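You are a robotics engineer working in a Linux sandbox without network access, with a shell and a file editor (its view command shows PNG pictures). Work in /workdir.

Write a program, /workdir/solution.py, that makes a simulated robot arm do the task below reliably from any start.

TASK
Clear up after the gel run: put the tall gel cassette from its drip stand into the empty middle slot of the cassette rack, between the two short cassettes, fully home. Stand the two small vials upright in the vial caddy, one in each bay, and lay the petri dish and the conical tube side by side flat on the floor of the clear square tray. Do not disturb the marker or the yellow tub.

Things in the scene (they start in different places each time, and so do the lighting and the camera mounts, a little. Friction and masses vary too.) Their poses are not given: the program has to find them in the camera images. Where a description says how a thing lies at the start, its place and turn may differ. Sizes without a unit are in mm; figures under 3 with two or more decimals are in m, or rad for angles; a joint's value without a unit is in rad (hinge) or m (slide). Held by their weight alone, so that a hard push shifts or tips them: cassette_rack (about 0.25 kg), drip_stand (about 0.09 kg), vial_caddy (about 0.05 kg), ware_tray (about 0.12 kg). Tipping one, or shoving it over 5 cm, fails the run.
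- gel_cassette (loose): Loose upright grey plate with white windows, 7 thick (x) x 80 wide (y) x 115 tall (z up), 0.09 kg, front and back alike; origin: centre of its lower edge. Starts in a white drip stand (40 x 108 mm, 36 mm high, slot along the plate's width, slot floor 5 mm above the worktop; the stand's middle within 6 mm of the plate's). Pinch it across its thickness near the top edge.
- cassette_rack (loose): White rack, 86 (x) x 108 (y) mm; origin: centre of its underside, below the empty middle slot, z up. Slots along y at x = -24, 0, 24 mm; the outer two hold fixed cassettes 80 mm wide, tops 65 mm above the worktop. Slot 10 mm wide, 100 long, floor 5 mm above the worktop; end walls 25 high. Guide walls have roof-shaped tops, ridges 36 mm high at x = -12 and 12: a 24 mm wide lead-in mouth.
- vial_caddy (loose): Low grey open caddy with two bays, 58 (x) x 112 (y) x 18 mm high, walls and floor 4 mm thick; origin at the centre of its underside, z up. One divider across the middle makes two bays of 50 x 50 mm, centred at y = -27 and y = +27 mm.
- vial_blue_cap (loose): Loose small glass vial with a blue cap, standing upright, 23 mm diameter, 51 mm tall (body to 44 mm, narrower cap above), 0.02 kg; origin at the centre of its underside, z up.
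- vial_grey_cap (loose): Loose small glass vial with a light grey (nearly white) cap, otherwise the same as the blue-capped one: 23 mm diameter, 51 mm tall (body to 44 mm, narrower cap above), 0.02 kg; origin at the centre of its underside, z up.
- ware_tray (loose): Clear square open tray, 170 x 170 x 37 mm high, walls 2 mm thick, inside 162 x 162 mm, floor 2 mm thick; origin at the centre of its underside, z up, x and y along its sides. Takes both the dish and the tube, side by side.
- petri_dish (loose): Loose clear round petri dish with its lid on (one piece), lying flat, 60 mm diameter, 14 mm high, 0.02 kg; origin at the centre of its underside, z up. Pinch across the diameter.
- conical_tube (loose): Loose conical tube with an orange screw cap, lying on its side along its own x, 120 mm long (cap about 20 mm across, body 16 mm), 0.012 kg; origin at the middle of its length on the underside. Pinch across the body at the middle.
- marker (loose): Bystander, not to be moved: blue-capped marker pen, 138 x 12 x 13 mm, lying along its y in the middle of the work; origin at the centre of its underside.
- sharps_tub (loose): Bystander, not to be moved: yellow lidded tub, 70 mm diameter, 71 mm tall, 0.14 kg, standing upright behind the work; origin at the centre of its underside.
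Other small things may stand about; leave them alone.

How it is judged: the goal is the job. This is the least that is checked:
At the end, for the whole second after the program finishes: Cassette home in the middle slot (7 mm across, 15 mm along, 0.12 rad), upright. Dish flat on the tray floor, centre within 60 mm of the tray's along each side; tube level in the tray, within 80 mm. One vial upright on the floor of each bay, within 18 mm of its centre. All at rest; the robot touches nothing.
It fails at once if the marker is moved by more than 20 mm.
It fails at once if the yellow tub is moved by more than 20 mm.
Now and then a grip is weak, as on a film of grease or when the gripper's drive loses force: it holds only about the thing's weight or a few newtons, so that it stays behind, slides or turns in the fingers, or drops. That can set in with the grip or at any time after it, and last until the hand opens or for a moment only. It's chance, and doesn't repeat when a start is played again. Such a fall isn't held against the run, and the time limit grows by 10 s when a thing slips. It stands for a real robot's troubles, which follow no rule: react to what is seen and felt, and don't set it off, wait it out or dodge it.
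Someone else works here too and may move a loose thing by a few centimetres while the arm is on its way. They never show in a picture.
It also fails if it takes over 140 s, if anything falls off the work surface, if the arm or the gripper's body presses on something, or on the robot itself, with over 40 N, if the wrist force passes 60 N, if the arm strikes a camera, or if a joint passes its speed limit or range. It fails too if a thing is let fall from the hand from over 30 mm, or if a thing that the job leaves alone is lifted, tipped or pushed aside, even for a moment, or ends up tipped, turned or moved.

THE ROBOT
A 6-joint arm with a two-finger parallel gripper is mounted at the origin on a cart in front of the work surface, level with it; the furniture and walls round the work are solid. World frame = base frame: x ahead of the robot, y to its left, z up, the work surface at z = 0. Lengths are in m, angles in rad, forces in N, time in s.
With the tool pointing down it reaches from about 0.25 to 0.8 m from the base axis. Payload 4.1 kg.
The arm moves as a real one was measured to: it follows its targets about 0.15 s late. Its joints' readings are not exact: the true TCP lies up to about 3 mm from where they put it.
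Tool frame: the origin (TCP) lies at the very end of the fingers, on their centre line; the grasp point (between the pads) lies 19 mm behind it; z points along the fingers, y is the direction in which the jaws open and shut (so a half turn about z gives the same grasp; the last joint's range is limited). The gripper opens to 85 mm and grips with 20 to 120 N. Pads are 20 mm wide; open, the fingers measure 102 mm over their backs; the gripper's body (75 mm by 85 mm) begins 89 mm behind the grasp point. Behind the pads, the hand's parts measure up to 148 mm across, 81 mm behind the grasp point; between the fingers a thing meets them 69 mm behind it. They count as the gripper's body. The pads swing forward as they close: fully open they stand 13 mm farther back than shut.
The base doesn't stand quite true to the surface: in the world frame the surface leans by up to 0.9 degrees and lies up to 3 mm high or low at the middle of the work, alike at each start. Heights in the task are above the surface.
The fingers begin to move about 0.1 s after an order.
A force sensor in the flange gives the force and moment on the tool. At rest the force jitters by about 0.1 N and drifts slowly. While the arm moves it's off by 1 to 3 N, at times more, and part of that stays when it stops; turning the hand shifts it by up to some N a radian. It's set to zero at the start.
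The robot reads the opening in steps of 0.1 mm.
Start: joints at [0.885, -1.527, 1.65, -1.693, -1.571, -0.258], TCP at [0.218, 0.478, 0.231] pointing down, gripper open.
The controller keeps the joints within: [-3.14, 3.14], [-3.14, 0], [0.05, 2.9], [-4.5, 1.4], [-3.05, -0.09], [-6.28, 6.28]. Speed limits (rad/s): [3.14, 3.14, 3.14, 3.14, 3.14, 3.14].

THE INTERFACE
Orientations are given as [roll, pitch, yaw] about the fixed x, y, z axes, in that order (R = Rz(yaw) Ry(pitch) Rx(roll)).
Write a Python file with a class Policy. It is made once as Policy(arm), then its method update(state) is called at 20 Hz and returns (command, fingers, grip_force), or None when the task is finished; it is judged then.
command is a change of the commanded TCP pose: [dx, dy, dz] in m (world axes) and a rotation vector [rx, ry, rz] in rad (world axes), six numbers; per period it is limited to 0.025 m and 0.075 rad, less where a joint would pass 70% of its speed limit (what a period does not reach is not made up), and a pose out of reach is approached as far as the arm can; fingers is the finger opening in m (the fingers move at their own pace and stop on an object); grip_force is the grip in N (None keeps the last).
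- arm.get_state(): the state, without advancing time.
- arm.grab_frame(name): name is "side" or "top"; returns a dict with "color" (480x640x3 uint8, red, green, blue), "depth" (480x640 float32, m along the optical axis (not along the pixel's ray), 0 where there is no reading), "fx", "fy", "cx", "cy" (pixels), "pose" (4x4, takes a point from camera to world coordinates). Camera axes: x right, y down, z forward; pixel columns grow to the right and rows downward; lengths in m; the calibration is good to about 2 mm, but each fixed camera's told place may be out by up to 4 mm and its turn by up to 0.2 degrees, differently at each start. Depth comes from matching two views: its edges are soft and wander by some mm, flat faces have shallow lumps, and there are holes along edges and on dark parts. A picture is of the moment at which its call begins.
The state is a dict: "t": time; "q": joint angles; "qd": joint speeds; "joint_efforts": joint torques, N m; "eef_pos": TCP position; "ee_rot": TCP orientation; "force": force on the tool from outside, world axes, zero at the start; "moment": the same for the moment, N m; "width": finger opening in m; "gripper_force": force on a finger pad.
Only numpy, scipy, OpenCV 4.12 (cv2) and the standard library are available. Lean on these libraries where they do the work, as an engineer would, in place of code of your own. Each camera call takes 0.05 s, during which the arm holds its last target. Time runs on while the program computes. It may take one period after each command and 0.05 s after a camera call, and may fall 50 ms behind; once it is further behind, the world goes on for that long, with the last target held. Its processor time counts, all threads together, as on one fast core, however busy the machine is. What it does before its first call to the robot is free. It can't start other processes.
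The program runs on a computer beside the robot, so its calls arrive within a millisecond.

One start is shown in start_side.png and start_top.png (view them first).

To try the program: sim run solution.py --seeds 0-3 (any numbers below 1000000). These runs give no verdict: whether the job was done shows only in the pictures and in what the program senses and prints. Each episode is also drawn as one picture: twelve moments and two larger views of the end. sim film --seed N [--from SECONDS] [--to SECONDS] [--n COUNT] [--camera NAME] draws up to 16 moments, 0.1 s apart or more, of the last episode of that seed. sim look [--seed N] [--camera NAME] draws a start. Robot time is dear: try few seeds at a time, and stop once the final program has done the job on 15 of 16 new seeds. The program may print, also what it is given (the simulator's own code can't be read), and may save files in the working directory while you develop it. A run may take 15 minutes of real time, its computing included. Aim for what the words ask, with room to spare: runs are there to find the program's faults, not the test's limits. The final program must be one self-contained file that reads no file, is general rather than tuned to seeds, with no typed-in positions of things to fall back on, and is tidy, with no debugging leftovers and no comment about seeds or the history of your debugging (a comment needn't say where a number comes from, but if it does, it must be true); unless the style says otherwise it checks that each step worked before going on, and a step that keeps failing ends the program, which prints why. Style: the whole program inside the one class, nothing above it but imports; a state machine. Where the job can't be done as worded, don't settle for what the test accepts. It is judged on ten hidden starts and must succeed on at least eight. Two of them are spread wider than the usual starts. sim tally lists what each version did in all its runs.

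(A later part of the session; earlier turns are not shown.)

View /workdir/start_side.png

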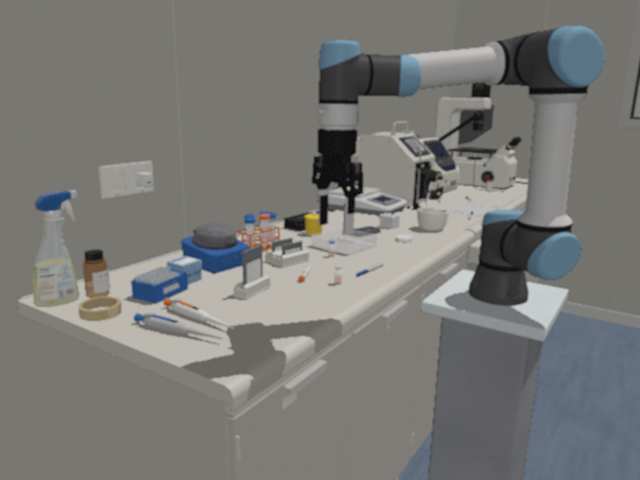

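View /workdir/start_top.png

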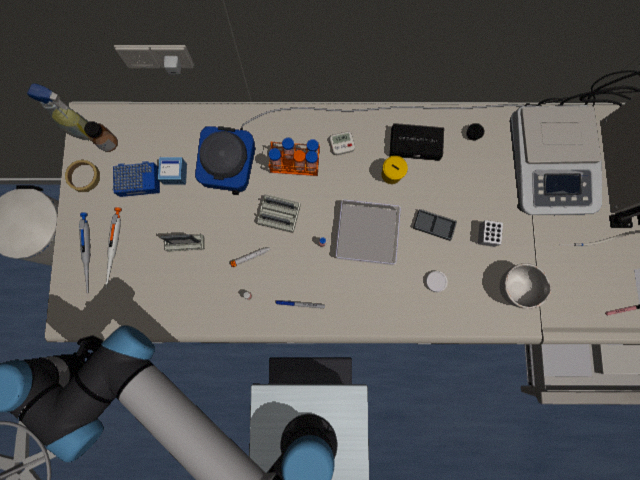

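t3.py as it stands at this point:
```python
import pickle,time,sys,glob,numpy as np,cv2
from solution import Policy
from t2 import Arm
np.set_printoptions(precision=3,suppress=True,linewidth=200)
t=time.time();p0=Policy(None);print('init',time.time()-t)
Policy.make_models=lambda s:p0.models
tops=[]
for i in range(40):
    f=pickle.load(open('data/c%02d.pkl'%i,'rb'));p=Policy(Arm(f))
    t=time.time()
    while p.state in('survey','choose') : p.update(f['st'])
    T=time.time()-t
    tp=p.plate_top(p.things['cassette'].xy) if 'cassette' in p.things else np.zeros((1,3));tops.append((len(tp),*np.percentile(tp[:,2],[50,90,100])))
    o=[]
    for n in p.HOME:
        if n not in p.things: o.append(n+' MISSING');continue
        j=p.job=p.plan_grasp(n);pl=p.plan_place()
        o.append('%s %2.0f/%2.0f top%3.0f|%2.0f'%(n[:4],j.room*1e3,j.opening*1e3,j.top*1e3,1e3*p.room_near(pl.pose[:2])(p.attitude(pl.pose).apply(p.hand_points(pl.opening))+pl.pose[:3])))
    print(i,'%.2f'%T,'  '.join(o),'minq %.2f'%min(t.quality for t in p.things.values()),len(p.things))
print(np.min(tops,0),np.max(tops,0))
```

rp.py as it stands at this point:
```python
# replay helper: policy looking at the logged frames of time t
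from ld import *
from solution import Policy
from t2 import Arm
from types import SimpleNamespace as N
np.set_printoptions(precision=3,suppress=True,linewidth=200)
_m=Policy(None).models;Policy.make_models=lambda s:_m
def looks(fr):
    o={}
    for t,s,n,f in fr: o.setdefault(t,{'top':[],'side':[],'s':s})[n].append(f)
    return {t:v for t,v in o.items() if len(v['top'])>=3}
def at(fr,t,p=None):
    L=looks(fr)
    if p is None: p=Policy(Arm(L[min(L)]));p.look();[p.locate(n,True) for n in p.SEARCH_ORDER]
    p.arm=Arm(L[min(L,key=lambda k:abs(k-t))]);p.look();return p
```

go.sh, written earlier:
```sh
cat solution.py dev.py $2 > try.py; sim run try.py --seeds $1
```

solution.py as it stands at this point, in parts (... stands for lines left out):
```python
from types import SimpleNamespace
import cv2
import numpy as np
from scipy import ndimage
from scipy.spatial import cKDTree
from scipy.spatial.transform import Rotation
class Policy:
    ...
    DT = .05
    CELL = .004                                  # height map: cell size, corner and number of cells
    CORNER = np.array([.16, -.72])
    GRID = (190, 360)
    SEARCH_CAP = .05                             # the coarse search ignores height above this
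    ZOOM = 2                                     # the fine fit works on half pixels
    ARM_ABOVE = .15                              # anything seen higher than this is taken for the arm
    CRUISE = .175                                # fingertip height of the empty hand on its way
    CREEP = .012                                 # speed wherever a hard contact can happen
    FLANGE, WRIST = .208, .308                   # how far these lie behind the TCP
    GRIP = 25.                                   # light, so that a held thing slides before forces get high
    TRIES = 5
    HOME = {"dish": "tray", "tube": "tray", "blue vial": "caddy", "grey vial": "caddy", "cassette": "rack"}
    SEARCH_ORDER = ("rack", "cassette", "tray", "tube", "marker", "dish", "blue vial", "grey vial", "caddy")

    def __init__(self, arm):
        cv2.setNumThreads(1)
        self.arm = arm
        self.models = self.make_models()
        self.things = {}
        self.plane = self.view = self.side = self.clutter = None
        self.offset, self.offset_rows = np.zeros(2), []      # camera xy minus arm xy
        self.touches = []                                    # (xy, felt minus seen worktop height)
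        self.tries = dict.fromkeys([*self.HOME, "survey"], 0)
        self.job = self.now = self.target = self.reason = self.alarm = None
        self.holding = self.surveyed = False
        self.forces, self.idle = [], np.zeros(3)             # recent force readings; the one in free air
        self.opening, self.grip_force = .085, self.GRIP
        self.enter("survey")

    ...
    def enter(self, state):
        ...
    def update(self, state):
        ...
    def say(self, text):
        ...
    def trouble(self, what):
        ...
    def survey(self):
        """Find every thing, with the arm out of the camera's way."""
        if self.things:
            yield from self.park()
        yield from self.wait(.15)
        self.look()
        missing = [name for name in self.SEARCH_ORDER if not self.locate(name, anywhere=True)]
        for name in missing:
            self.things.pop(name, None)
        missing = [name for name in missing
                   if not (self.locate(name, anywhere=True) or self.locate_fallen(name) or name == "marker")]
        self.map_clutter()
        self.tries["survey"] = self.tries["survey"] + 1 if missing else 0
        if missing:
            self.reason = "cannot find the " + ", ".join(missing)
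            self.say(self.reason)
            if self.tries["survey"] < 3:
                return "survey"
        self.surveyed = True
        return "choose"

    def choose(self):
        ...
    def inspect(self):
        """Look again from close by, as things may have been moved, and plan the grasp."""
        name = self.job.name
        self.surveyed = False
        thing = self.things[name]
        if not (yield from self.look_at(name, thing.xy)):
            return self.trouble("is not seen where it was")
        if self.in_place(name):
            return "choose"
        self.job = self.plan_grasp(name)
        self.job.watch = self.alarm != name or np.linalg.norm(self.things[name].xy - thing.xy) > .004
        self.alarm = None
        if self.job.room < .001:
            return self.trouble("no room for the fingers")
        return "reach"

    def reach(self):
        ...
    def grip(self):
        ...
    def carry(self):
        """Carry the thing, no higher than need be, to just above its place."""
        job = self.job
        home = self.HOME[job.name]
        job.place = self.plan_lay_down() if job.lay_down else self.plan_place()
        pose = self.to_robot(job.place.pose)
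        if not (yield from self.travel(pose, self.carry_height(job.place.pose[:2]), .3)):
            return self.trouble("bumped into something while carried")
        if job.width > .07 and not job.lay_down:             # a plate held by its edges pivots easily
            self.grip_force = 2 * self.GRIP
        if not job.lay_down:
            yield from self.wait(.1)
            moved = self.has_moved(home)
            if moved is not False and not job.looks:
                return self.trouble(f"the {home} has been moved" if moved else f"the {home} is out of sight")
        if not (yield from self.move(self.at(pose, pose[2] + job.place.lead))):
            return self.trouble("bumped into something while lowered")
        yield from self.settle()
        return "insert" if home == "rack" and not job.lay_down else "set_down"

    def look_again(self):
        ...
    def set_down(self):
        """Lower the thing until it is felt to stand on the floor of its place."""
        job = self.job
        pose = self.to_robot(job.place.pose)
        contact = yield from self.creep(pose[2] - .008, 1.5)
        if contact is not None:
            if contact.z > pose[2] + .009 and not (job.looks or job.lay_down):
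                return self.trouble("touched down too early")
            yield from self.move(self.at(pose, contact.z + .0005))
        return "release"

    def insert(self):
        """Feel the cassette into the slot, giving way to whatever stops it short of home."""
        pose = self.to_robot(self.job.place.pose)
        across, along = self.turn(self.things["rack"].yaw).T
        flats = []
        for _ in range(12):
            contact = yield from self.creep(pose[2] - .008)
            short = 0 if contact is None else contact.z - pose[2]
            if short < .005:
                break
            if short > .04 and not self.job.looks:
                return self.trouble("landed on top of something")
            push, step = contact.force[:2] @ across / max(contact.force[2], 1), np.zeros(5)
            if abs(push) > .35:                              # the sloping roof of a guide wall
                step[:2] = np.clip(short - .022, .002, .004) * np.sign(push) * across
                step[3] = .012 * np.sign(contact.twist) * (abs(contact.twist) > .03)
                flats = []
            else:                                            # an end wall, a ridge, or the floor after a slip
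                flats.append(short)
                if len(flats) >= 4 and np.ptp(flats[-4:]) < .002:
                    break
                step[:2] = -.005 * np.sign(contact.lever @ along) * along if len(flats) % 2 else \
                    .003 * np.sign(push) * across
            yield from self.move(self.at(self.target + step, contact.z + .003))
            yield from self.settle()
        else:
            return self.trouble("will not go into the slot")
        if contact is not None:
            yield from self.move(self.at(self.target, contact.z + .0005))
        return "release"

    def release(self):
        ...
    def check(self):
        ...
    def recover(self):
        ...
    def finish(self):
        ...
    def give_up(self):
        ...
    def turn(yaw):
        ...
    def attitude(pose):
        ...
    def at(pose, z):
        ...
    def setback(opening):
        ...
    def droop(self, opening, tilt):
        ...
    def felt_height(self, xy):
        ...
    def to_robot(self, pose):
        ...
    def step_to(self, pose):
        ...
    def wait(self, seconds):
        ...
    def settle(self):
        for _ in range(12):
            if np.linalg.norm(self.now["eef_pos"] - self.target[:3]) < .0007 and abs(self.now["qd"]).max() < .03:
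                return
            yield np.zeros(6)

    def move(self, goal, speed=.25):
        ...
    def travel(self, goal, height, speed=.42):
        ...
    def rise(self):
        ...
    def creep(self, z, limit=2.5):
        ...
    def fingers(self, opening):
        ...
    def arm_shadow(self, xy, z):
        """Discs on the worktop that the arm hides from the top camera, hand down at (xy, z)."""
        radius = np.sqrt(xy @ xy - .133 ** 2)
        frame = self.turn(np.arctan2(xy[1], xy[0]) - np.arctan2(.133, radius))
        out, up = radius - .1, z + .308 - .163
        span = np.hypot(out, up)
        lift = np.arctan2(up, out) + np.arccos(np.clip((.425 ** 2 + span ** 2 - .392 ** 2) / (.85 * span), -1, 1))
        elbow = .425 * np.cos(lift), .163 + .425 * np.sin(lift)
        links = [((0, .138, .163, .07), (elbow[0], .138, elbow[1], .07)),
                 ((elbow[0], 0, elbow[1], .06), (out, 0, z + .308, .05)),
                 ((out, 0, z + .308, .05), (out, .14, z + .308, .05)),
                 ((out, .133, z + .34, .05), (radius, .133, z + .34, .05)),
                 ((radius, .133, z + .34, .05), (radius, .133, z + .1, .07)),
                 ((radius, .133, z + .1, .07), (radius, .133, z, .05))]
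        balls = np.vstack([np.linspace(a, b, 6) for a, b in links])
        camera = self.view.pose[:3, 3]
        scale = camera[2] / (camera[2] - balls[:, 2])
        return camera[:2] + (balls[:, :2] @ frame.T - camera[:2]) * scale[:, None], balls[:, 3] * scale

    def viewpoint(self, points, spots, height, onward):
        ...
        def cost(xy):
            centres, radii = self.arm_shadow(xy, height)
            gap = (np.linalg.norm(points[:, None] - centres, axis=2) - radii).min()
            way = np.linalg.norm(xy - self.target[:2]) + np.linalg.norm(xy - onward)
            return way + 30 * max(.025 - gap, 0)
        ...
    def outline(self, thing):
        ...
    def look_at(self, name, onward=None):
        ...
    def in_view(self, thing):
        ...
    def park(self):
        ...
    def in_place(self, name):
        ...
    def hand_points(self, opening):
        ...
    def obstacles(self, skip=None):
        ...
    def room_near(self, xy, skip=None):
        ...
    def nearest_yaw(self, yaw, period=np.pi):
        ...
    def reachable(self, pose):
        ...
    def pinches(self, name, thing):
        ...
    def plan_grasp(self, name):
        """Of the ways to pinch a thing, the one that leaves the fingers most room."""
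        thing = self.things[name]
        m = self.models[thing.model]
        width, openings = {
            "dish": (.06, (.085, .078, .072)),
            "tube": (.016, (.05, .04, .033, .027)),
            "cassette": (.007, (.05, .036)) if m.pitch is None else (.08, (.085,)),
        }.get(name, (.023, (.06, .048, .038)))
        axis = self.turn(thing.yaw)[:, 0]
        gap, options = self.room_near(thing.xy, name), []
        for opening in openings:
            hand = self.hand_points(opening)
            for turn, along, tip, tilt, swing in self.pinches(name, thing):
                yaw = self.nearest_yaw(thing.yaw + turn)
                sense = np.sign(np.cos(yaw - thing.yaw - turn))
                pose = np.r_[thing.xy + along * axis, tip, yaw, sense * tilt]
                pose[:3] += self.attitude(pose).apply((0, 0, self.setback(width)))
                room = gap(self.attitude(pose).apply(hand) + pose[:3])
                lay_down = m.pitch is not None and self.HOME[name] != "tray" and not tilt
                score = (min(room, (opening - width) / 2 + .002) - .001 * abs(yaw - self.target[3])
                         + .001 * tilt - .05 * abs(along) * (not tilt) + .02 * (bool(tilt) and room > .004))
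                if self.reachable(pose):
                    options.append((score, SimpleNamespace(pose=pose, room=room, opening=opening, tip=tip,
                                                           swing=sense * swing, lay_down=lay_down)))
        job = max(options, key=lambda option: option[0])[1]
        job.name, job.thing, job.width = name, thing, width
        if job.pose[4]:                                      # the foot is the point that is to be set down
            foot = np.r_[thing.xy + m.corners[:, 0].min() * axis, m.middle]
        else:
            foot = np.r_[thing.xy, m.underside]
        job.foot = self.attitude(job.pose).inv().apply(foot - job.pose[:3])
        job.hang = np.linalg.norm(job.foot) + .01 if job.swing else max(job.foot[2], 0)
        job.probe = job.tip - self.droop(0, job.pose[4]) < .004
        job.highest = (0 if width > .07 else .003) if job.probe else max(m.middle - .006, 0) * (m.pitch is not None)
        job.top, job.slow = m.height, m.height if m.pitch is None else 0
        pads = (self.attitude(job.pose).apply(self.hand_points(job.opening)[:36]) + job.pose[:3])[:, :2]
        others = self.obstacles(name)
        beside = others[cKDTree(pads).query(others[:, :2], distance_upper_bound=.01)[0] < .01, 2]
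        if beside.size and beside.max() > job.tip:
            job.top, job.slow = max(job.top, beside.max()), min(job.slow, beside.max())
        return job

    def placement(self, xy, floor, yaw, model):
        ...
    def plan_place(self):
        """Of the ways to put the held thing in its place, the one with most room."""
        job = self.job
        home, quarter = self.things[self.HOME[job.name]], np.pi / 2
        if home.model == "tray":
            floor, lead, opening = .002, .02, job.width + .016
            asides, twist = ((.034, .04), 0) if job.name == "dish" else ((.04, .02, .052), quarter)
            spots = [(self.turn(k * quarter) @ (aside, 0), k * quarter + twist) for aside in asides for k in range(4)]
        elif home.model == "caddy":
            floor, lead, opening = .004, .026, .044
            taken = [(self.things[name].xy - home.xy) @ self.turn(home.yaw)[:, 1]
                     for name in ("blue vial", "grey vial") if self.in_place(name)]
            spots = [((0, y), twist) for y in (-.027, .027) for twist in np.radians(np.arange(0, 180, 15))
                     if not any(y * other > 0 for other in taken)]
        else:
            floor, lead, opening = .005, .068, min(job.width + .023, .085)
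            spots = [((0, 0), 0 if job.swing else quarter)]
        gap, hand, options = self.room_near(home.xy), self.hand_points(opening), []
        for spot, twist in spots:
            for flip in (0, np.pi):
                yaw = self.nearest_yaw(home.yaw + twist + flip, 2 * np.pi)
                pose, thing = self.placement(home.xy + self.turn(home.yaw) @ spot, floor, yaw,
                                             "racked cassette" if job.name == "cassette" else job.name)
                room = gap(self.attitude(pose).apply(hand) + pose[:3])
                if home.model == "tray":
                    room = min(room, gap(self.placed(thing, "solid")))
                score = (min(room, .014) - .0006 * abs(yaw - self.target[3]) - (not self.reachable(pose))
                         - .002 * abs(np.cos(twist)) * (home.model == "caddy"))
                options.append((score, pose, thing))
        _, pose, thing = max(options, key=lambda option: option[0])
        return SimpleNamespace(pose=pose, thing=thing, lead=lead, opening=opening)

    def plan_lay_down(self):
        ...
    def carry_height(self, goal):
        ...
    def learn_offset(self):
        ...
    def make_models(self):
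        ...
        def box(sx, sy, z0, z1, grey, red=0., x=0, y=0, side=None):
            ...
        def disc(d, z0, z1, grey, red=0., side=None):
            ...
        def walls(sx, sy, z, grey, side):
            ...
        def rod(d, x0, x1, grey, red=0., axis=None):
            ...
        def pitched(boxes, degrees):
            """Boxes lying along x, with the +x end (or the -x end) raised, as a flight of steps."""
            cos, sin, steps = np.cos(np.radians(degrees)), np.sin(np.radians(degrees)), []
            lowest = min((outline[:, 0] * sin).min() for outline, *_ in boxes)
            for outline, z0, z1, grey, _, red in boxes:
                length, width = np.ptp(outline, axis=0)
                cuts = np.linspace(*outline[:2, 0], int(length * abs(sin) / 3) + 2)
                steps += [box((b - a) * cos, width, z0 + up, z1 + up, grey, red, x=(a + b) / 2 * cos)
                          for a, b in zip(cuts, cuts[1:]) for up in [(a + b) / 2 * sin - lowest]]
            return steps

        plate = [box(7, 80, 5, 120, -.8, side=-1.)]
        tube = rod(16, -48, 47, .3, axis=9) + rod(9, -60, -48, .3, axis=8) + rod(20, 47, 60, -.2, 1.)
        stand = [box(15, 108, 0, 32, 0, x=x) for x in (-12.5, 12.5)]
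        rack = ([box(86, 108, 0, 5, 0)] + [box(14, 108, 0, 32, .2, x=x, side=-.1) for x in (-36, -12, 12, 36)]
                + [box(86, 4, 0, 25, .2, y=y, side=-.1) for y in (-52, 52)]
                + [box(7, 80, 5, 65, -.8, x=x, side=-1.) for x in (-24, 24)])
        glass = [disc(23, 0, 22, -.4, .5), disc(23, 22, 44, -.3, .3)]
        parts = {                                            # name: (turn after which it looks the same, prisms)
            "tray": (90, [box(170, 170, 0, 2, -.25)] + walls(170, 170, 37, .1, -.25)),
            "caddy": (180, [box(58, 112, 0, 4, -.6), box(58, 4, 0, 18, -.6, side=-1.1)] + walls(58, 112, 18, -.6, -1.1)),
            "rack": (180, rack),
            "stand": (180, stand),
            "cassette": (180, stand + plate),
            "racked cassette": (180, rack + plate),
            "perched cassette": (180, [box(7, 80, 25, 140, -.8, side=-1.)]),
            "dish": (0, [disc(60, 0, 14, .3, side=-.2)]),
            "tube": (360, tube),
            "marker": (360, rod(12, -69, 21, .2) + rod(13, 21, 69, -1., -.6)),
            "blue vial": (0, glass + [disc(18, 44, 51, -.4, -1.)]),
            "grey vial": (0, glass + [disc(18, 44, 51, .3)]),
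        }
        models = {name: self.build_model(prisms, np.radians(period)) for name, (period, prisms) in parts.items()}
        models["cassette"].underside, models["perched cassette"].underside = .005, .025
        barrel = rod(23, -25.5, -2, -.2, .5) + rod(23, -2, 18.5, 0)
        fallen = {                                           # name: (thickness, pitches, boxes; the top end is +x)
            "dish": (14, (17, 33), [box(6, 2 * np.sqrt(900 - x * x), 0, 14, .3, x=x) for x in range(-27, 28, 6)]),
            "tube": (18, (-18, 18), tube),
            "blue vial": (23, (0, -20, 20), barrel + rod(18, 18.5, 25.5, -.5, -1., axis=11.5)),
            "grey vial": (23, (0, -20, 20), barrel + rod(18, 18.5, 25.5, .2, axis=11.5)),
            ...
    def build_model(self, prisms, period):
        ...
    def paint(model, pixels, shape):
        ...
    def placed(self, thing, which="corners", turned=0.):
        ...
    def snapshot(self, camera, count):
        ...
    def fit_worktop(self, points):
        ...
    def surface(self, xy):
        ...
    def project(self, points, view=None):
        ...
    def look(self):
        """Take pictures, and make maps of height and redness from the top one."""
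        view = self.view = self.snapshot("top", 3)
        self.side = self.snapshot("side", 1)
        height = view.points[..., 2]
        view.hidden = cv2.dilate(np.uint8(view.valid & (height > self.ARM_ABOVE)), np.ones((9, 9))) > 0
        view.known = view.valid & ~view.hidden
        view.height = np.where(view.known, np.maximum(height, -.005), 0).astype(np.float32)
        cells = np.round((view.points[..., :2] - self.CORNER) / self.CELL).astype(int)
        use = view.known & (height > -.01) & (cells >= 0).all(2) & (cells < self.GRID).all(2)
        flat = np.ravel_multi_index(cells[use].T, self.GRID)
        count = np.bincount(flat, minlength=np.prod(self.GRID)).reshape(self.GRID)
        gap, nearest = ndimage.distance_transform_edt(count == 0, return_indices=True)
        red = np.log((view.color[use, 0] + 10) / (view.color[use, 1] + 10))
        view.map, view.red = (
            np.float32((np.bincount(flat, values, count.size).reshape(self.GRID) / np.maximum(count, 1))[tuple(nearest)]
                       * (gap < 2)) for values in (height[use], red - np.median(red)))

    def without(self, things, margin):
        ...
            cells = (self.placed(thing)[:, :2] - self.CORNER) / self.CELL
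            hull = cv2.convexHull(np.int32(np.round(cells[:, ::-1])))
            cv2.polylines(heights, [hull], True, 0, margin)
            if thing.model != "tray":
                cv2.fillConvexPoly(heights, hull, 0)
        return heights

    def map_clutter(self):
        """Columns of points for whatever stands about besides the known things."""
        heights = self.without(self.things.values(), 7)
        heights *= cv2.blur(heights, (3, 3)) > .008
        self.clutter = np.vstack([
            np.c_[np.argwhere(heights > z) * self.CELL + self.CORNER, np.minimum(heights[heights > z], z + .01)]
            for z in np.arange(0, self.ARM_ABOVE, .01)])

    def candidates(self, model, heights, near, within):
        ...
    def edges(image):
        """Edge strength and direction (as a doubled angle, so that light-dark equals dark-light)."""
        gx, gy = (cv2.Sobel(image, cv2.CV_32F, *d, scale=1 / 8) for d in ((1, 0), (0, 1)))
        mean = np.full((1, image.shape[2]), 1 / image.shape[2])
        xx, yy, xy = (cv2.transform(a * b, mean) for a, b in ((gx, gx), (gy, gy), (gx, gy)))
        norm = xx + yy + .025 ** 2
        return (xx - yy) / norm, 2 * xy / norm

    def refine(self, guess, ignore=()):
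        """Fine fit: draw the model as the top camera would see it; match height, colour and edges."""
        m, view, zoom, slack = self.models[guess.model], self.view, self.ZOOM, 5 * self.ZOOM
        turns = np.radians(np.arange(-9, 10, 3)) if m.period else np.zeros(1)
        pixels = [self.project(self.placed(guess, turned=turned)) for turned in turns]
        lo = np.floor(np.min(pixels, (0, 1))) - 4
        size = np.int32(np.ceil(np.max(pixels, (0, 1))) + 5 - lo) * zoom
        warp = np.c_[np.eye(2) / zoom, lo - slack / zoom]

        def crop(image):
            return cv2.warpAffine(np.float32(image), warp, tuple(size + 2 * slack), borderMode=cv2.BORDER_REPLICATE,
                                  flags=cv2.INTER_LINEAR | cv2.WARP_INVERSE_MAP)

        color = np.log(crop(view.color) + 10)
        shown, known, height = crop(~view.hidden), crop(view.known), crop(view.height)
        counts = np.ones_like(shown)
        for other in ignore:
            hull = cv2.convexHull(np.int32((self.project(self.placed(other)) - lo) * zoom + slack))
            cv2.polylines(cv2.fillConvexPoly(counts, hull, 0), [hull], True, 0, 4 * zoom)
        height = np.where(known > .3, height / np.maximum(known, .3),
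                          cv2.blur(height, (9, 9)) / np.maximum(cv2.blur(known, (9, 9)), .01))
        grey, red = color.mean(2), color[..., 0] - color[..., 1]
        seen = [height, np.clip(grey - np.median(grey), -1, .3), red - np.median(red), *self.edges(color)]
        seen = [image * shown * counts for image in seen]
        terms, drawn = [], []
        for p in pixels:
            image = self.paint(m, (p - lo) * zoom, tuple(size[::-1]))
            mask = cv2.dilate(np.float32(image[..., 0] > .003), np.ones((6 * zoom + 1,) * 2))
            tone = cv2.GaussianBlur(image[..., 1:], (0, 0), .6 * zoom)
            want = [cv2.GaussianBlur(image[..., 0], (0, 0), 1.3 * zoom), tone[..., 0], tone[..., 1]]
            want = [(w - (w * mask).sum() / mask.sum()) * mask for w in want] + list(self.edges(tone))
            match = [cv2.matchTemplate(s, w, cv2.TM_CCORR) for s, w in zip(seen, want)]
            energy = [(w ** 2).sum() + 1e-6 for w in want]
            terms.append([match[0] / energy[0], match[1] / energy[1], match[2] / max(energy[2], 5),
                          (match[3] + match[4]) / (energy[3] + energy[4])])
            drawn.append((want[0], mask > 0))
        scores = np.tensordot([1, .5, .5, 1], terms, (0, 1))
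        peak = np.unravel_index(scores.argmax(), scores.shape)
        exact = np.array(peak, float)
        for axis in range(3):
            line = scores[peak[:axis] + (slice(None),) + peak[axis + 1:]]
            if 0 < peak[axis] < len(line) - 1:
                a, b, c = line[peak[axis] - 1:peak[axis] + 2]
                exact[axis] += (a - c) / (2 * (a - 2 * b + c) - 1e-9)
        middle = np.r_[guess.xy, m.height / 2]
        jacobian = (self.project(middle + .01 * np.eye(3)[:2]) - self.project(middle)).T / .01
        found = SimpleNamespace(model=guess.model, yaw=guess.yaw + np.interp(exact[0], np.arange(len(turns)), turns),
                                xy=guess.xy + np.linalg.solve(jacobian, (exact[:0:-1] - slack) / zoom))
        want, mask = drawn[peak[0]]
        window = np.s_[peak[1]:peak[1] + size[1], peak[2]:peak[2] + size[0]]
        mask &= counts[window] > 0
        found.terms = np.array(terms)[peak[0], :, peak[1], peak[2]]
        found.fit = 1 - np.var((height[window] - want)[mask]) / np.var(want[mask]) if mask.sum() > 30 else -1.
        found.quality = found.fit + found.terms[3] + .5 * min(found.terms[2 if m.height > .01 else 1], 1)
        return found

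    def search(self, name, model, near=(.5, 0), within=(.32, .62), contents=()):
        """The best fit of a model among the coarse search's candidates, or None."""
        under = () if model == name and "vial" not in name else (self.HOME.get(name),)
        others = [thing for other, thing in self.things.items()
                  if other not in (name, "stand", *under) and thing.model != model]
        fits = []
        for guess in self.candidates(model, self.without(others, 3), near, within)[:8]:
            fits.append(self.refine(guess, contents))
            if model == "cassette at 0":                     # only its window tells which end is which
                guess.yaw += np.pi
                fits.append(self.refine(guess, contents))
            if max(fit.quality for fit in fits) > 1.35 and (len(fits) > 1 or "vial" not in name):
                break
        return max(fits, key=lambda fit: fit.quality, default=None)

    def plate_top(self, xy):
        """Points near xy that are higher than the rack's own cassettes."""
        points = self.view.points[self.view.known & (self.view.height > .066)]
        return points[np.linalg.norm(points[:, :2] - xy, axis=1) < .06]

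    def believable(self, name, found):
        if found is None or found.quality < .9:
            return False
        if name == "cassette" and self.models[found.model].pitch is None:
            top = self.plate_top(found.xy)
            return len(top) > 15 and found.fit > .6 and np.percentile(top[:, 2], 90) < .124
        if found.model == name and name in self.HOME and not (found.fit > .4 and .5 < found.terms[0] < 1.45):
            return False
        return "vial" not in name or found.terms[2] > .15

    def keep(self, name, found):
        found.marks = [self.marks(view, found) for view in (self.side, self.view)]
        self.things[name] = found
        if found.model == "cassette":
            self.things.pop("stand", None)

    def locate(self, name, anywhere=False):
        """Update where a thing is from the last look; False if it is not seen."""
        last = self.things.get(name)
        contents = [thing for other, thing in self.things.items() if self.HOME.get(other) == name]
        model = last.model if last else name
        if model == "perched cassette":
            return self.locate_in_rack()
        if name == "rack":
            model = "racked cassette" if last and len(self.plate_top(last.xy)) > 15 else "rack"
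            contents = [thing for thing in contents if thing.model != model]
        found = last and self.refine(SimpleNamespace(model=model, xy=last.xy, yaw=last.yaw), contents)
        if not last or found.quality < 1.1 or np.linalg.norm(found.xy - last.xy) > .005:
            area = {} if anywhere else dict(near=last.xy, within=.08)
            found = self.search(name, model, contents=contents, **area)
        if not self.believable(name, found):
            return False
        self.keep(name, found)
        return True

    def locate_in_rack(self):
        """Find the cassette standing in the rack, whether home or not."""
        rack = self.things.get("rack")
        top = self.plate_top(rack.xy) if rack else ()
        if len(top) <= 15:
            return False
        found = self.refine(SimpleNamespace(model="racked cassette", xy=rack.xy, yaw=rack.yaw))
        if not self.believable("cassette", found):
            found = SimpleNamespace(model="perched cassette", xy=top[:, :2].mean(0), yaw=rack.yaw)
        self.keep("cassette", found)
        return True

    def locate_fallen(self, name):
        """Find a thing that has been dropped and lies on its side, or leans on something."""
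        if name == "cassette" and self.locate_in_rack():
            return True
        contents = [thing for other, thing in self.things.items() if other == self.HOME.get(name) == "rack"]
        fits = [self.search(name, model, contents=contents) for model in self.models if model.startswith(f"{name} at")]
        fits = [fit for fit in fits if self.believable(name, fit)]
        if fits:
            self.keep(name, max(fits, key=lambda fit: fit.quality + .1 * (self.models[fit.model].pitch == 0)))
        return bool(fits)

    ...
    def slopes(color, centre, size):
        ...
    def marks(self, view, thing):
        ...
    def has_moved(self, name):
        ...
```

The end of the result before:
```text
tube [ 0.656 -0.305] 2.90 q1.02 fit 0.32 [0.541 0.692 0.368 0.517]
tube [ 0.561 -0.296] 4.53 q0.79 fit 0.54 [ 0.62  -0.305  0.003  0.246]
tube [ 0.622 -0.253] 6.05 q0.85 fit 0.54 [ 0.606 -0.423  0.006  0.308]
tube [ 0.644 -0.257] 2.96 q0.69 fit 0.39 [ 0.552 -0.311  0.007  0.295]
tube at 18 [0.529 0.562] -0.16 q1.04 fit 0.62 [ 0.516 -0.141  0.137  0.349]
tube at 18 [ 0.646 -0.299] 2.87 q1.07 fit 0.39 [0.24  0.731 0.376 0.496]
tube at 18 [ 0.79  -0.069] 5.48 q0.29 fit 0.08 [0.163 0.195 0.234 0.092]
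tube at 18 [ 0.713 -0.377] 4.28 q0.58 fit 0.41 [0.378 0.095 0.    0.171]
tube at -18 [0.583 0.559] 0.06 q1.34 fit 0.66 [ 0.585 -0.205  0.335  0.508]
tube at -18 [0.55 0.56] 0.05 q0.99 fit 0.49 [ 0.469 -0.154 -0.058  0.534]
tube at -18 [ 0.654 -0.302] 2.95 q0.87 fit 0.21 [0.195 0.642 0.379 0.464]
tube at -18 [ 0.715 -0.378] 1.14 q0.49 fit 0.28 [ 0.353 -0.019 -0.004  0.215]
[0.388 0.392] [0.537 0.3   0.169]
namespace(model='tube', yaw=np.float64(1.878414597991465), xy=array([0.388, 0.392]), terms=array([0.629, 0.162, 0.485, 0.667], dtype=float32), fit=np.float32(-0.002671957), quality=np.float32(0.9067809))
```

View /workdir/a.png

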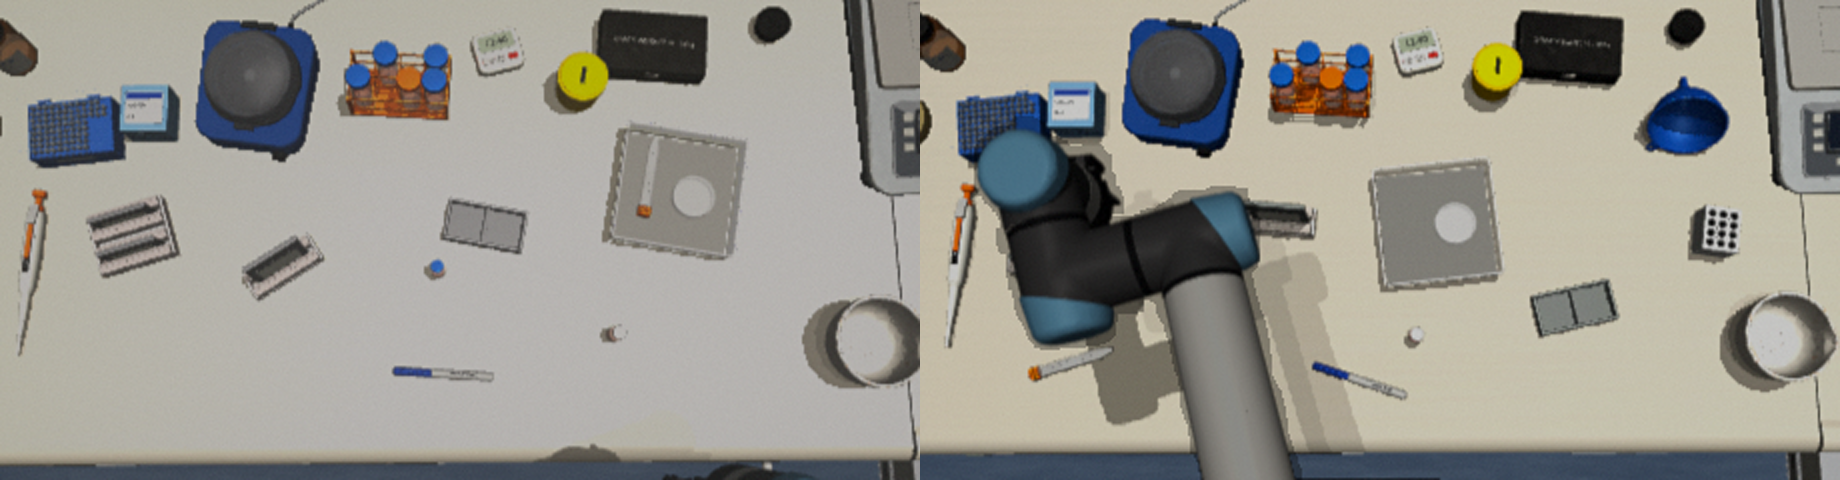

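```bash
cd /workdir; python3 - <<'E'
s=open('solution.py').read()
def R(a,b):
    global s
    assert s.count(a)==1,(s.count(a),a)
    s=s.replace(a,b)
def B(a,b,new):
    global s
    i=s.index(a);j=s.index(b,i) if b else len(s)
    s=s[:i]+new+s[j:]
# neighbours and the arm do not count against a fit
R('''    def refine(self, guess, ignore=()):
        """Fine fit: draw the model as the top camera would see it; match height, colour and edges."""
''','''    def refine(self, guess, contents=(), beside=()):
        """Fine fit: draw the model as the top camera would see it; match height, colour and edges.

        Its contents are left out of the match; they and the things beside it do not count against the fit.
        """
''')
B("        counts = np.ones_like(shown)","        height = np.where(known > .3",'''
        def clear_of(things):
            covered = np.zeros(shown.shape, np.uint8)
            for other in things:
                if np.linalg.norm(other.xy - guess.xy) < m.radius + self.models[other.model].radius + .03:
                    where = (self.project(self.placed(other)) - lo) * zoom + slack
                    covered |= self.paint(self.models[other.model], where, shown.shape)[..., 0] > .005
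            return cv2.dilate(covered, np.ones((4 * zoom + 1,) * 2)) == 0

        shown *= clear_of(contents)
''')
R("seen = [image * shown * counts for image in seen]","seen = [image * shown for image in seen]")
R("        mask &= counts[window] > 0\n","        mask &= (shown * clear_of(beside))[window] > .9\n")
R('''        shown, known, height = crop(~view.hidden), crop(view.known), crop(view.height)

        def clear_of''','''        shown, known, height = crop(~view.hidden), crop(view.known), crop(view.height)

        def clear_of''')
R("(height > self.ARM_ABOVE)), np.ones((9, 9)))","(height > self.ARM_ABOVE)), np.ones((13, 13)))")
B("        links = [","        balls =",'''        links = [((0, .138, .163, .07), (elbow[0], .138, elbow[1], .07)),
                 ((elbow[0], 0, elbow[1], .06), (out, 0, z + .308, .05)),
                 ((out, 0, z + .308, .05), (out, .16, z + .308, .05)),
                 ((out - .02, .133, z + .33, .05), (radius, .133, z + .34, .05)),
                 ((radius, .133, z + .34, .05), (radius, .133, z + .1, .07)),
                 ((radius, .133, z + .1, .07), (radius, .133, z, .05))]
''')
R("30 * max(.025 - gap, 0)","30 * max(.04 - gap, 0)")
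B("    def search(self","    def plate_top",'''    def fit(self, name, guess):
        """Refine a guess at a thing, allowing for what is known to be in it or beside it."""
        others = {other: thing for other, thing in self.things.items()
                  if other != name and thing.model != guess.model and (other, guess.model) not in self.PART_OF}
        return self.refine(guess, [thing for other, thing in others.items() if self.HOME.get(other) == name],
                           others.values())

    def search(self, name, model, near=(.5, 0), within=(.32, .62)):
        """The best believable fit of a model among the coarse search's candidates, or None."""
        under = () if model == name and "vial" not in name else (self.HOME.get(name),)
        heights = self.without([thing for other, thing in self.things.items()
                                if other not in (name, "stand", *under) and thing.model != model], 3)
        fits = []
        for guess in self.candidates(model, heights * ~self.bystanders, near, within)[:8]:
            turns = (0, np.pi) if model == "cassette at 0" else (0,)     # only its window tells its ends apart
            fits += [self.fit(name, SimpleNamespace(model=model, xy=guess.xy, yaw=guess.yaw + turn)) for turn in turns]
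            if max(fit.quality for fit in fits) > 1.35 and (len(fits) > 1 or "vial" not in name):
                break
        return max((fit for fit in fits if self.believable(name, fit)), key=lambda fit: fit.quality, default=None)

''')
R('''        if found is None or found.quality < .9:
            return False
''','''        """Whether a fit is good enough to act on, and is not a look-alike that was there from the start."""
        cells = np.int32((self.placed(found, "solid")[:, :2] - self.CORNER) / self.CELL + .5)
        if found.quality < .9 or self.bystanders[tuple(cells.clip(0, np.subtract(self.GRID, 1)).T)].mean() > .3:
            return False
''')
B("    def locate(self","    def locate_in_rack",'''    def locate(self, name, anywhere=False):
        """Update where a thing is from the last look; False if it is not seen."""
        last = self.things.get(name)
        if last is None:
            found = self.search(name, name)
        elif last.model == "perched cassette":
            return self.locate_in_rack()
        else:
            model = last.model
            if name == "rack":
                model = "racked cassette" if len(self.plate_top(last.xy)) > 15 else "rack"
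            found = self.fit(name, SimpleNamespace(model=model, xy=last.xy, yaw=last.yaw))
            if not self.believable(name, found):
                found = None
            if found is None or found.quality < 1.1 or np.linalg.norm(found.xy - last.xy) > .005:
                sought = self.search(name, model) if anywhere else self.search(name, model, last.xy, .08)
                found = sought or found
        if found:
            self.keep(name, found)
        return bool(found)

''')
R('''        contents = [thing for other, thing in self.things.items() if other == self.HOME.get(name) == "rack"]
        fits = [self.search(name, model, contents=contents) for model in self.models if model.startswith(f"{name} at")]
        fits = [fit for fit in fits if self.believable(name, fit)]
''','''        fits = [fit for model in self.models if model.startswith(f"{name} at") and (fit := self.search(name, model))]
''')
R('''    SEARCH_ORDER =''','''    PART_OF = {("stand", "cassette"), ("rack", "racked cassette")}
    SEARCH_ORDER =''')
R("        self.offset, self.offset_rows","        self.bystanders = np.zeros(self.GRID, bool)          # where other things stood at the start\n        self.offset, self.offset_rows")
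R('''        self.map_clutter()
''','''        self.map_clutter(not missing and not self.bystanders.any())
''')
R('''    def map_clutter(self):''','''    def map_clutter(self, first):''')
R('''        self.clutter = np.vstack([''','''        if first:
            self.bystanders = heights > 0
        self.clutter = np.vstack([''')
# placing
R("if moved is not False and not job.looks:","if (moved and job.looks < 2) or (moved is None and job.looks == 0):")
R("not (job.looks or job.lay_down):","not (job.looks or job.swing or job.lay_down):")
R('''        for _ in range(12):
            contact = yield from self.creep(pose[2] - .008)''','''        for stops in range(12):
            contact = yield from self.creep(pose[2] - .008)''')
R('''            if short > .04 and not self.job.looks:
                return self.trouble("landed on top of something")
''','''            if (short > .04 or stops == 3) and not self.job.looks:
                return self.trouble("is stopped well short of home")
''')
R("if (short > .04 or stops == 3)","if (short > .04 or stops == 3)")
open('solution.py','w').write(s)
E
python3 t3.py | awk '/MISS|cannot|^\[/{print} /minq/{m=($(NF-1)<m||!m)?$(NF-1):m; if($NF!=9)print} END{print "minq",m}'
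python3 - <<'E'
from rp import *
log,fr=load('0.329_1.328');p=at(fr,0);p.map_clutter(True);p=at(fr,58.1,p);[p.locate(n,True) for n in ('dish','tray')];p.things.pop('tube')
for m in ('tube','tube at 18','tube at -18'):
    f=p.search('tube',m);print(m,f and (f.xy,f.quality,f.fit,f.terms))
log,fr=load('0.326_1.360');p=at(fr,0);p=at(fr,42.4,p);print(p.locate('tube'),p.things['tube'].quality)
E
(echo 'SGN=1;HOMES={"blue vial":"caddy","grey vial":"caddy"}'; cat x5.py) > x3.py; bash go.sh 17-18 x3.py | cut -c1-220
```

```text
[31.     0.076  0.084  0.086] [208.      0.095   0.108   0.113]
minq 1.10
tube (array([ 0.656, -0.305]), np.float32(1.4703741), np.float32(0.7801287), array([0.559, 0.722, 0.374, 0.503], dtype=float32))
tube at 18 (array([ 0.646, -0.299]), np.float32(1.0757558), np.float32(0.39212465), array([0.24 , 0.731, 0.376, 0.496], dtype=float32))
tube at -18 (array([ 0.654, -0.302]), np.float32(1.0392176), np.float32(0.38563782), array([0.195, 0.642, 0.379, 0.464], dtype=float32))
True 1.6421144
seed 17: ran (32.54 s, 4.74 s of it while the program computed)
  peaks (forces smoothed over 0.04 s; joint_speed as a share of its limit): {'wrist_N': 6.35, 'joint_speed': 0.44}
  printed:
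      17.7 s        creep: (5.5, array([-0.1, -1.2,  5.3]), array([-0.009,  0.062]), 0.068)
      24.0 s        fallen blue vial None
      24.0 s        fallen caddy None
      24.0 s  cannot find the blue vial, caddy
      25.5 s        fallen blue vial None
      25.5 s        fallen caddy None
      25.5 s  cannot find the blue vial, caddy
      29.8 s        fallen blue vial None
      29.8 s        fallen caddy None
      29.8 s  cannot find the blue vial, caddy
      29.8 s  giving up; not in place: blue vial, grey vial; last trouble: cannot find the blue vial, caddy
    tag 0.349_1.327
seed 18: ran (45.9 s, 5.3 s of it while the program computed)
  peaks (forces smoothed over 0.04 s; joint_speed as a share of its limit): {'wrist_N': 8.03, 'joint_speed': 0.52}; upsets: ['cassette_rack was moved 35 mm at 3.4 s']
  printed:
      14.3 s        creep: (16.2, array([ 0.3, -0.9,  4.2]), array([-0.014,  0.065]), 0.029)
      19.5 s        loc rack [0.577 0.144] yaw 161.2 d [30.6 16.7] q 1.55 fit 0.91
      19.5 s        fallen blue vial ('blue vial at 0', array([ 0.452, -0.391]), 284, np.float32(1.3435261), np.float32(0.78580344), array([0.999, 0.415, 0.413, 0.351], dtype=float32))
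      19.5 s        fallen caddy None
      19.5 s  cannot find the caddy
      24.7 s        moved? grey vial None
      33.2 s        creep: (16.9, array([ 0.1, -0.7,  6.8]), array([-0.01 ,  0.049]), 0.005)
      38.4 s        fallen grey vial ('grey vial at 0', array([ 0.425, -0.342]), 279, np.float32(1.2891597), np.float32(0.7223107), array([0.621, 0.284, 0.341, 0.396], dtype=float32))
      38.4 s        fallen caddy None
      38.4 s  cannot find the caddy
      39.9 s        fallen caddy None
      39.9 s  cannot find the caddy
      43.8 s        fallen caddy None
      43.8 s  cannot find the caddy
      43.8 s  giving up; not in place: blue vial, grey vial; last trouble: cannot find the caddy
    tag 0.321_1.356
seed 17 drawn, picture: /workdir/pics/film_61_17.png
seed 18 drawn, picture: /workdir/pics/film_61_18.png
2 run
```

```bash
cd /workdir; python3 - <<'E'
from rp import *
T=[]
for tag,t in (('0.349_1.327',24),('0.321_1.356',19.5),('0.321_1.356',38.4)):
    log,fr=load(tag);p=at(fr,0);p.map_clutter(True);c=p.things['caddy'];p=at(fr,t,p);p.things.pop('blue vial')
    if t>30:p.things.pop('grey vial')
    print(t,c.xy,'caddy',p.fit('caddy',c))
    for m in ('blue vial','blue vial at 0','blue vial at 20','blue vial at -20'):
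        for g in p.candidates(m,p.view.map,c.xy,.07)[:2]:
            f=p.fit('blue vial',g);print('  ',m,f.xy,'%.2f q%.2f fit %.2f'%(f.yaw,f.quality,f.fit),f.terms)
    T+=[crop(p.arm.f['top'][0],np.r_[c.xy,.02],30,7),crop(p.arm.f['side'][0],np.r_[c.xy,.02],30,7)]
sheet(T,4)
E
```

View /workdir/a.png

```text
24 [0.546 0.029] caddy namespace(model='caddy', yaw=np.float64(-0.07265926708948114), xy=array([0.542, 0.043]), terms=array([0.016, 0.006, 0.   , 0.001], dtype=float32), fit=np.float32(-0.2354908), quality=np.float32(-0.23447025))
   blue vial [0.462 0.061] 0.00 q-1.68 fit -1.77 [ 0.115 -0.118  0.024  0.075]
   blue vial [ 0.471 -0.036] 0.00 q0.13 fit 0.13 [ 0.069 -0.004  0.001  0.002]
   blue vial at 0 [0.468 0.061] 3.30 q0.22 fit 0.15 [0.192 0.026 0.078 0.03 ]
   blue vial at 0 [ 0.482 -0.046] 2.47 q0.29 fit 0.28 [0.169 0.003 0.    0.005]
   blue vial at 20 [0.468 0.06 ] 3.25 q0.24 fit 0.14 [0.178 0.002 0.08  0.058]
   blue vial at 20 [ 0.489 -0.05 ] 2.40 q0.20 fit 0.19 [ 0.112 -0.001  0.002  0.005]
   blue vial at -20 [0.469 0.058] 2.91 q0.20 fit 0.12 [0.034 0.04  0.085 0.043]
   blue vial at -20 [ 0.482 -0.044] 5.73 q0.19 fit 0.18 [ 0.104 -0.004 -0.001  0.007]
19.5 [ 0.442 -0.359] caddy namespace(model='caddy', yaw=np.float64(0.19619531054831052), xy=array([ 0.442, -0.359]), terms=array([0.547, 0.785, 0.   , 0.754], dtype=float32), fit=np.float32(-2.0433512), quality=np.float32(-1.2889943))
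   blue vial [ 0.452 -0.401] 0.00 q0.26 fit 0.18 [ 0.44   0.448  0.202 -0.018]
   blue vial [ 0.45  -0.307] 0.00 q0.24 fit 0.08 [0.12  0.662 0.003 0.151]
   blue vial at 0 [ 0.452 -0.391] 4.95 q1.41 fit 0.86 [0.999 0.415 0.413 0.351]
   blue vial at 0 [ 0.454 -0.327] 4.95 q0.38 fit 0.13 [ 0.154  1.047 -0.003  0.256]
   blue vial at 20 [ 0.451 -0.388] 4.95 q1.44 fit 0.92 [0.724 0.443 0.381 0.329]
   blue vial at 20 [ 0.453 -0.321] 1.81 q0.25 fit 0.09 [0.121 0.666 0.003 0.158]
   blue vial at -20 [ 0.452 -0.391] 4.98 q1.28 fit 0.78 [0.601 0.477 0.419 0.294]
   blue vial at -20 [ 0.453 -0.321] 5.00 q0.29 fit 0.10 [ 0.124  0.866 -0.005  0.197]
38.4 [ 0.442 -0.359] caddy namespace(model='caddy', yaw=np.float64(0.1948205672419532), xy=array([ 0.442, -0.359]), terms=array([0.59 , 0.774, 0.   , 0.712], dtype=float32), fit=np.float32(-2.9027803), quality=np.float32(-2.1908264))
   blue vial [ 0.452 -0.4  ] 0.00 q0.10 fit 0.02 [ 0.402  0.43   0.192 -0.009]
   blue vial [ 0.417 -0.319] 0.00 q0.36 fit 0.17 [ 0.224  0.431 -0.164  0.275]
   blue vial at 0 [ 0.452 -0.392] 4.87 q1.32 fit 0.85 [0.891 0.487 0.405 0.268]
   blue vial at 0 [ 0.421 -0.334] 4.95 q0.94 fit 0.65 [0.586 0.832 0.111 0.232]
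   blue vial at 20 [ 0.451 -0.388] 4.95 q1.39 fit 0.94 [0.636 0.401 0.365 0.272]
   blue vial at 20 [ 0.419 -0.332] 4.95 q0.88 fit 0.62 [0.422 0.76  0.098 0.209]
   blue vial at -20 [ 0.452 -0.392] 4.87 q1.31 fit 0.82 [0.598 0.519 0.417 0.28 ]
   blue vial at -20 [ 0.42  -0.337] 4.75 q1.01 fit 0.54 [0.369 0.639 0.217 0.359]
```

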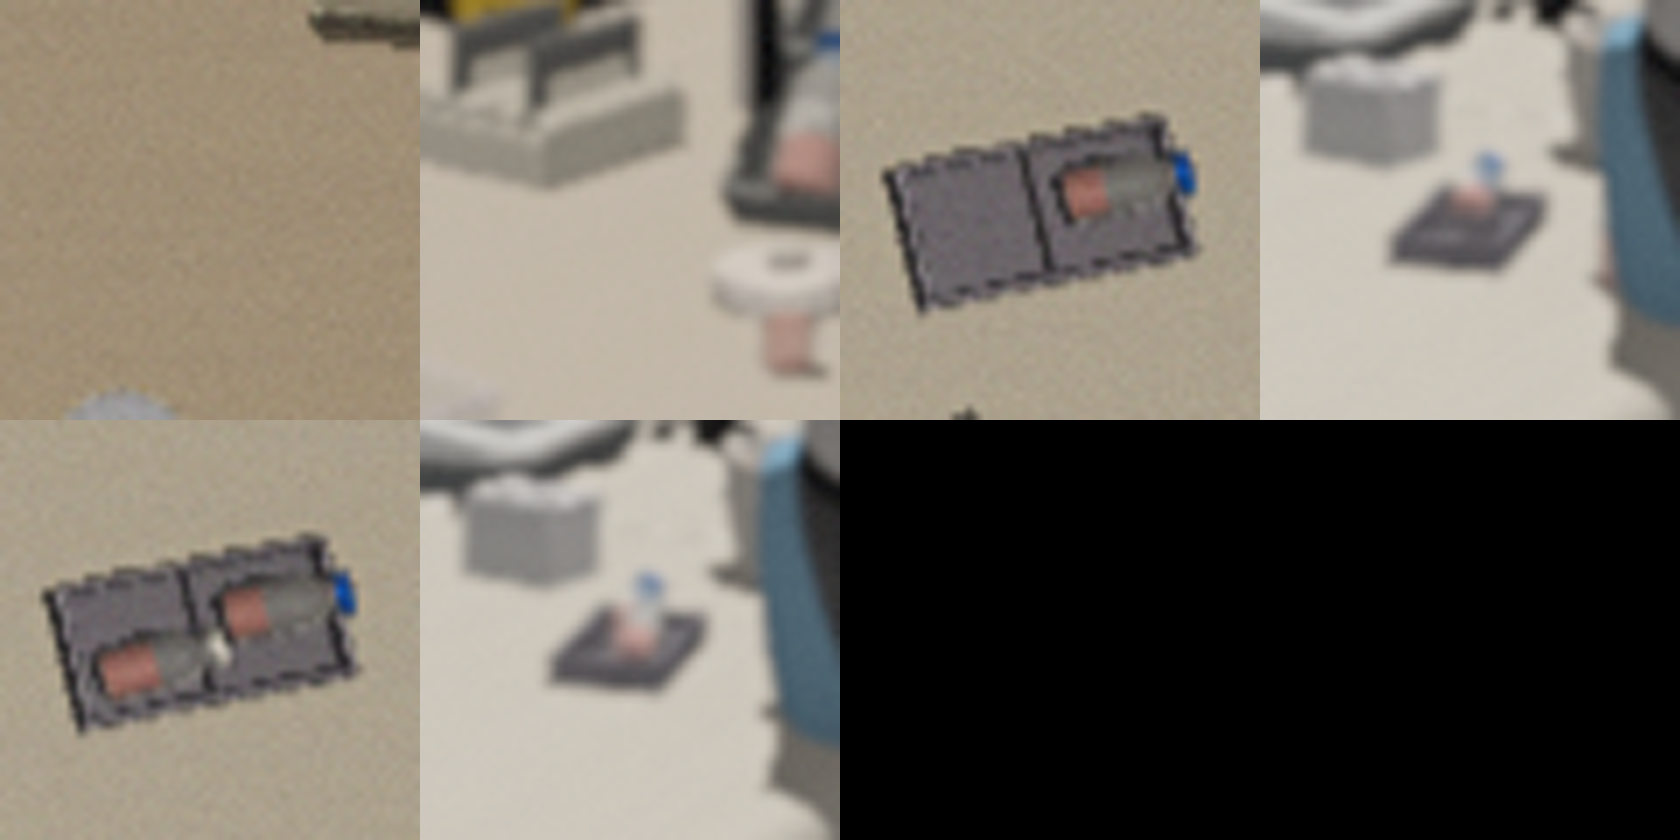

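```bash
cd /workdir; python3 - <<'E'
s=open('solution.py').read()
def R(a,b):
    global s
    assert s.count(a)==1,(s.count(a),a)
    s=s.replace(a,b)
def B(a,b,new):
    global s
    i=s.index(a);j=s.index(b,i) if b else len(s)
    s=s[:i]+new+s[j:]
R("        found.quality = found.fit + found.terms[3] + .5 * min(found.terms[2 if m.height > .01 else 1], 1)\n",
'''        _, dark, tinted, edged = np.minimum(found.terms, 1)
        if guess.model in self.DARK_AND_LOW:
            found.quality = .3 * max(found.fit, 0) + edged + .5 * dark
        else:
            found.quality = found.fit + edged + .5 * tinted
''')
R("    PART_OF =",'''    DARK_AND_LOW = ("caddy", "cassette at 0")                # told by colour more than by height
    PART_OF =''')
R('(23, (0, -20, 20), barrel + rod(18, 18.5, 25.5, -.5','(23, (0, -20, 20, 42), barrel + rod(18, 18.5, 25.5, -.5')
R('(23, (0, -20, 20), barrel + rod(18, 18.5, 25.5, .2','(23, (0, -20, 20, 42), barrel + rod(18, 18.5, 25.5, .2')
B("        if fits:\n            self.keep(name, max(fits","        return bool(fits)",'''        caddy = self.things.get("caddy")

        def merit(fit):
            no_room_to_lie = caddy and (abs((fit.xy - caddy.xy) @ self.turn(caddy.yaw)) < (.03, .057)).all()
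            return fit.quality + (-.3 if no_room_to_lie else .1) * (self.models[fit.model].pitch == 0)

        if fits:
            self.keep(name, max(fits, key=merit))
''')
R('''        for name in missing:
            self.things.pop(name, None)
''','''        for name in set(missing) & set(self.HOME):
            self.things.pop(name, None)
''')
R('''                room = gap(self.attitude(pose).apply(hand) + pose[:3])
                lay_down''','''                spare = .011 if m.pitch else 0               # by this much the fingers may stop short
                room = gap(self.attitude(pose).apply(hand) + pose[:3] + (0, 0, spare))
                lay_down''')
R("SimpleNamespace(pose=pose, room=room, opening=opening, tip=tip,","SimpleNamespace(pose=pose, room=room, opening=opening, tip=tip, spare=spare,")
R("job.highest = (0 if width > .07 else .003) if job.probe else max(m.middle - .006, 0) * (m.pitch is not None)",
  "job.highest = job.tip + job.spare if job.spare else .003 * (width < .07)")
R("        job.probe = job.tip - self.droop(0, job.pose[4]) < .004\n","        job.probe = not job.spare and job.tip - self.droop(0, job.pose[4]) < .004\n")
R("        if self.job.room < .001:","        if self.job.room < .001 and not self.job.spare:")
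open('solution.py','w').write(s)
E
python3 t3.py | awk '/MISS|cannot|^\[/{print} /minq/{m=($(NF-1)<m||!m)?$(NF-1):m; if($NF!=9)print} END{print "minq",m}'
python3 - <<'E'
from rp import *
for tag,t in (('0.349_1.327',24),('0.321_1.356',19.5),('0.321_1.356',38.4),('0.353_1.328',34.4)):
    log,fr=load(tag);p=at(fr,0);p.map_clutter(True);L=looks(fr);p.arm=Arm(L[min(L,key=lambda k:abs(k-t))])
    p.park=lambda:iter(());p.now={'t':t}
    if 'tag'and t==34.4: p.things['stand']=p.things.pop('cassette');p.things['stand'].model='stand'
    for _ in p.survey(): pass
    print(t,[(n,f.model,f.xy,round(float(getattr(f,'quality',0)),2)) for n,f in p.things.items() if n in('caddy','blue vial','grey vial','cassette')])
E
bash go.sh 18-18 x3.py | cut -c1-220
```

```text
[31.     0.076  0.084  0.086] [208.      0.095   0.108   0.113]
minq 1.10
  24.0 s  cannot find the blue vial, caddy
24 [('cassette', 'cassette', array([ 0.436, -0.418]), 1.68), ('grey vial', 'grey vial', array([0.398, 0.14 ]), 1.53), ('caddy', 'caddy', array([0.546, 0.029]), 1.27)]
19.5 [('cassette', 'cassette', array([ 0.653, -0.073]), 1.76), ('grey vial', 'grey vial', array([ 0.348, -0.327]), 1.47), ('caddy', 'caddy', array([ 0.442, -0.359]), 1.15), ('blue vial', 'blue vial at 20', array([ 0.451, -0.388]), 1.44)]
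38.4 [('cassette', 'cassette', array([ 0.653, -0.073]), 1.74), ('caddy', 'caddy', array([ 0.442, -0.359]), 1.1), ('blue vial', 'blue vial at 20', array([ 0.451, -0.388]), 1.39), ('grey vial', 'grey vial at 20', array([ 0.424, -0.34 ]), 1.29)]
34.4 [('blue vial', 'blue vial', array([ 0.305, -0.358]), 2.0), ('grey vial', 'grey vial', array([ 0.503, -0.052]), 1.82), ('caddy', 'caddy', array([ 0.478, -0.372]), 1.57), ('cassette', 'cassette at 0', array([0.475, 0.051]), 1.28)]
seed 18: ran (133.56 s, 4.86 s of it while the program computed)
  peaks (forces smoothed over 0.04 s; joint_speed as a share of its limit): {'wrist_N': 12.74, 'joint_speed': 0.47}; upsets: ['cassette_rack was moved 35 mm at 3.3 s']
  printed:
      14.2 s        creep: (16.2, array([-0.2, -0.2,  3.7]), array([-0.006,  0.057]), -0.035)
      19.4 s        loc rack [0.577 0.144] yaw 161.2 d [30.4 17. ] q 1.54 fit 0.91
      19.4 s        fallen blue vial ('blue vial at 20', array([ 0.451, -0.388]), 279, np.float32(1.4446392), np.float32(0.91673356), array([0.714, 0.479, 0.391, 0.332], dtype=float32))
      30.6 s        creep: (14.9, array([-1.5,  0.9,  8. ]), array([-0.006,  0.032]), 0.009)
      49.5 s        creep: (-2.0, array([-1.4,  1. ,  5.8]), array([ 0.017, -0.051]), 0.054)
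      53.5 s  blue vial: in place
      53.5 s        offset [0. 0.] touches [] placed-err [1.887 2.428]
      56.7 s        moved? grey vial None
      65.2 s        creep: (17.9, array([-0. , -0.9,  3. ]), array([-0.005,  0.065]), -0.031)
      70.4 s        fallen grey vial ('grey vial at 20', array([ 0.451, -0.335]), 277, np.float32(1.5586993), np.float32(0.9329737), array([0.645, 0.54 , 0.363, 0.444], dtype=float32))
      80.5 s     !! grip (23.8, 24) -> (22.7, 25) in carry
      80.6 s     !! grip (22.7, 25) -> (20.4, 31) in carry
      80.8 s     !! grip (20.4, 31) -> (22.1, 6) in set_down
      81.8 s     !! grip (22.1, 6) -> (20.4, 31) in set_down
      82.0 s        creep: (13.1, array([-1.7,  0.1,  6.7]), array([-0.013,  0.037]), 0.05)
      93.9 s     !! grip (20.7, 26) -> (21.5, 14) in carry
      97.0 s        moved? caddy True
      97.0 s  grey vial: the caddy has been moved
     103.0 s        moved? caddy True
     103.0 s  grey vial: the caddy has been moved
     109.0 s        moved? caddy True
     112.4 s        creep: (-1.0, array([-0.3,  0.1,  1.7]), array([ 0.015, -0.08 ]), -0.008)
     116.8 s        loc blue vial [ 0.546 -0.286] yaw 0.0 d [96.6 97.2] q 1.93 fit 0.85
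     116.8 s        loc caddy [ 0.55 -0.26] yaw 168.9 d [108.   99.3] q 1.19 fit 0.42
     128.3 s        creep: (0.1, array([-0.3,  0.5,  1.7]), array([-0.012,  0.011]), -0.003)
     132.2 s  done: everything is in place
    tag 0.321_1.356
seed 18 drawn, picture: /workdir/pics/film_62_18.png
1 run
```

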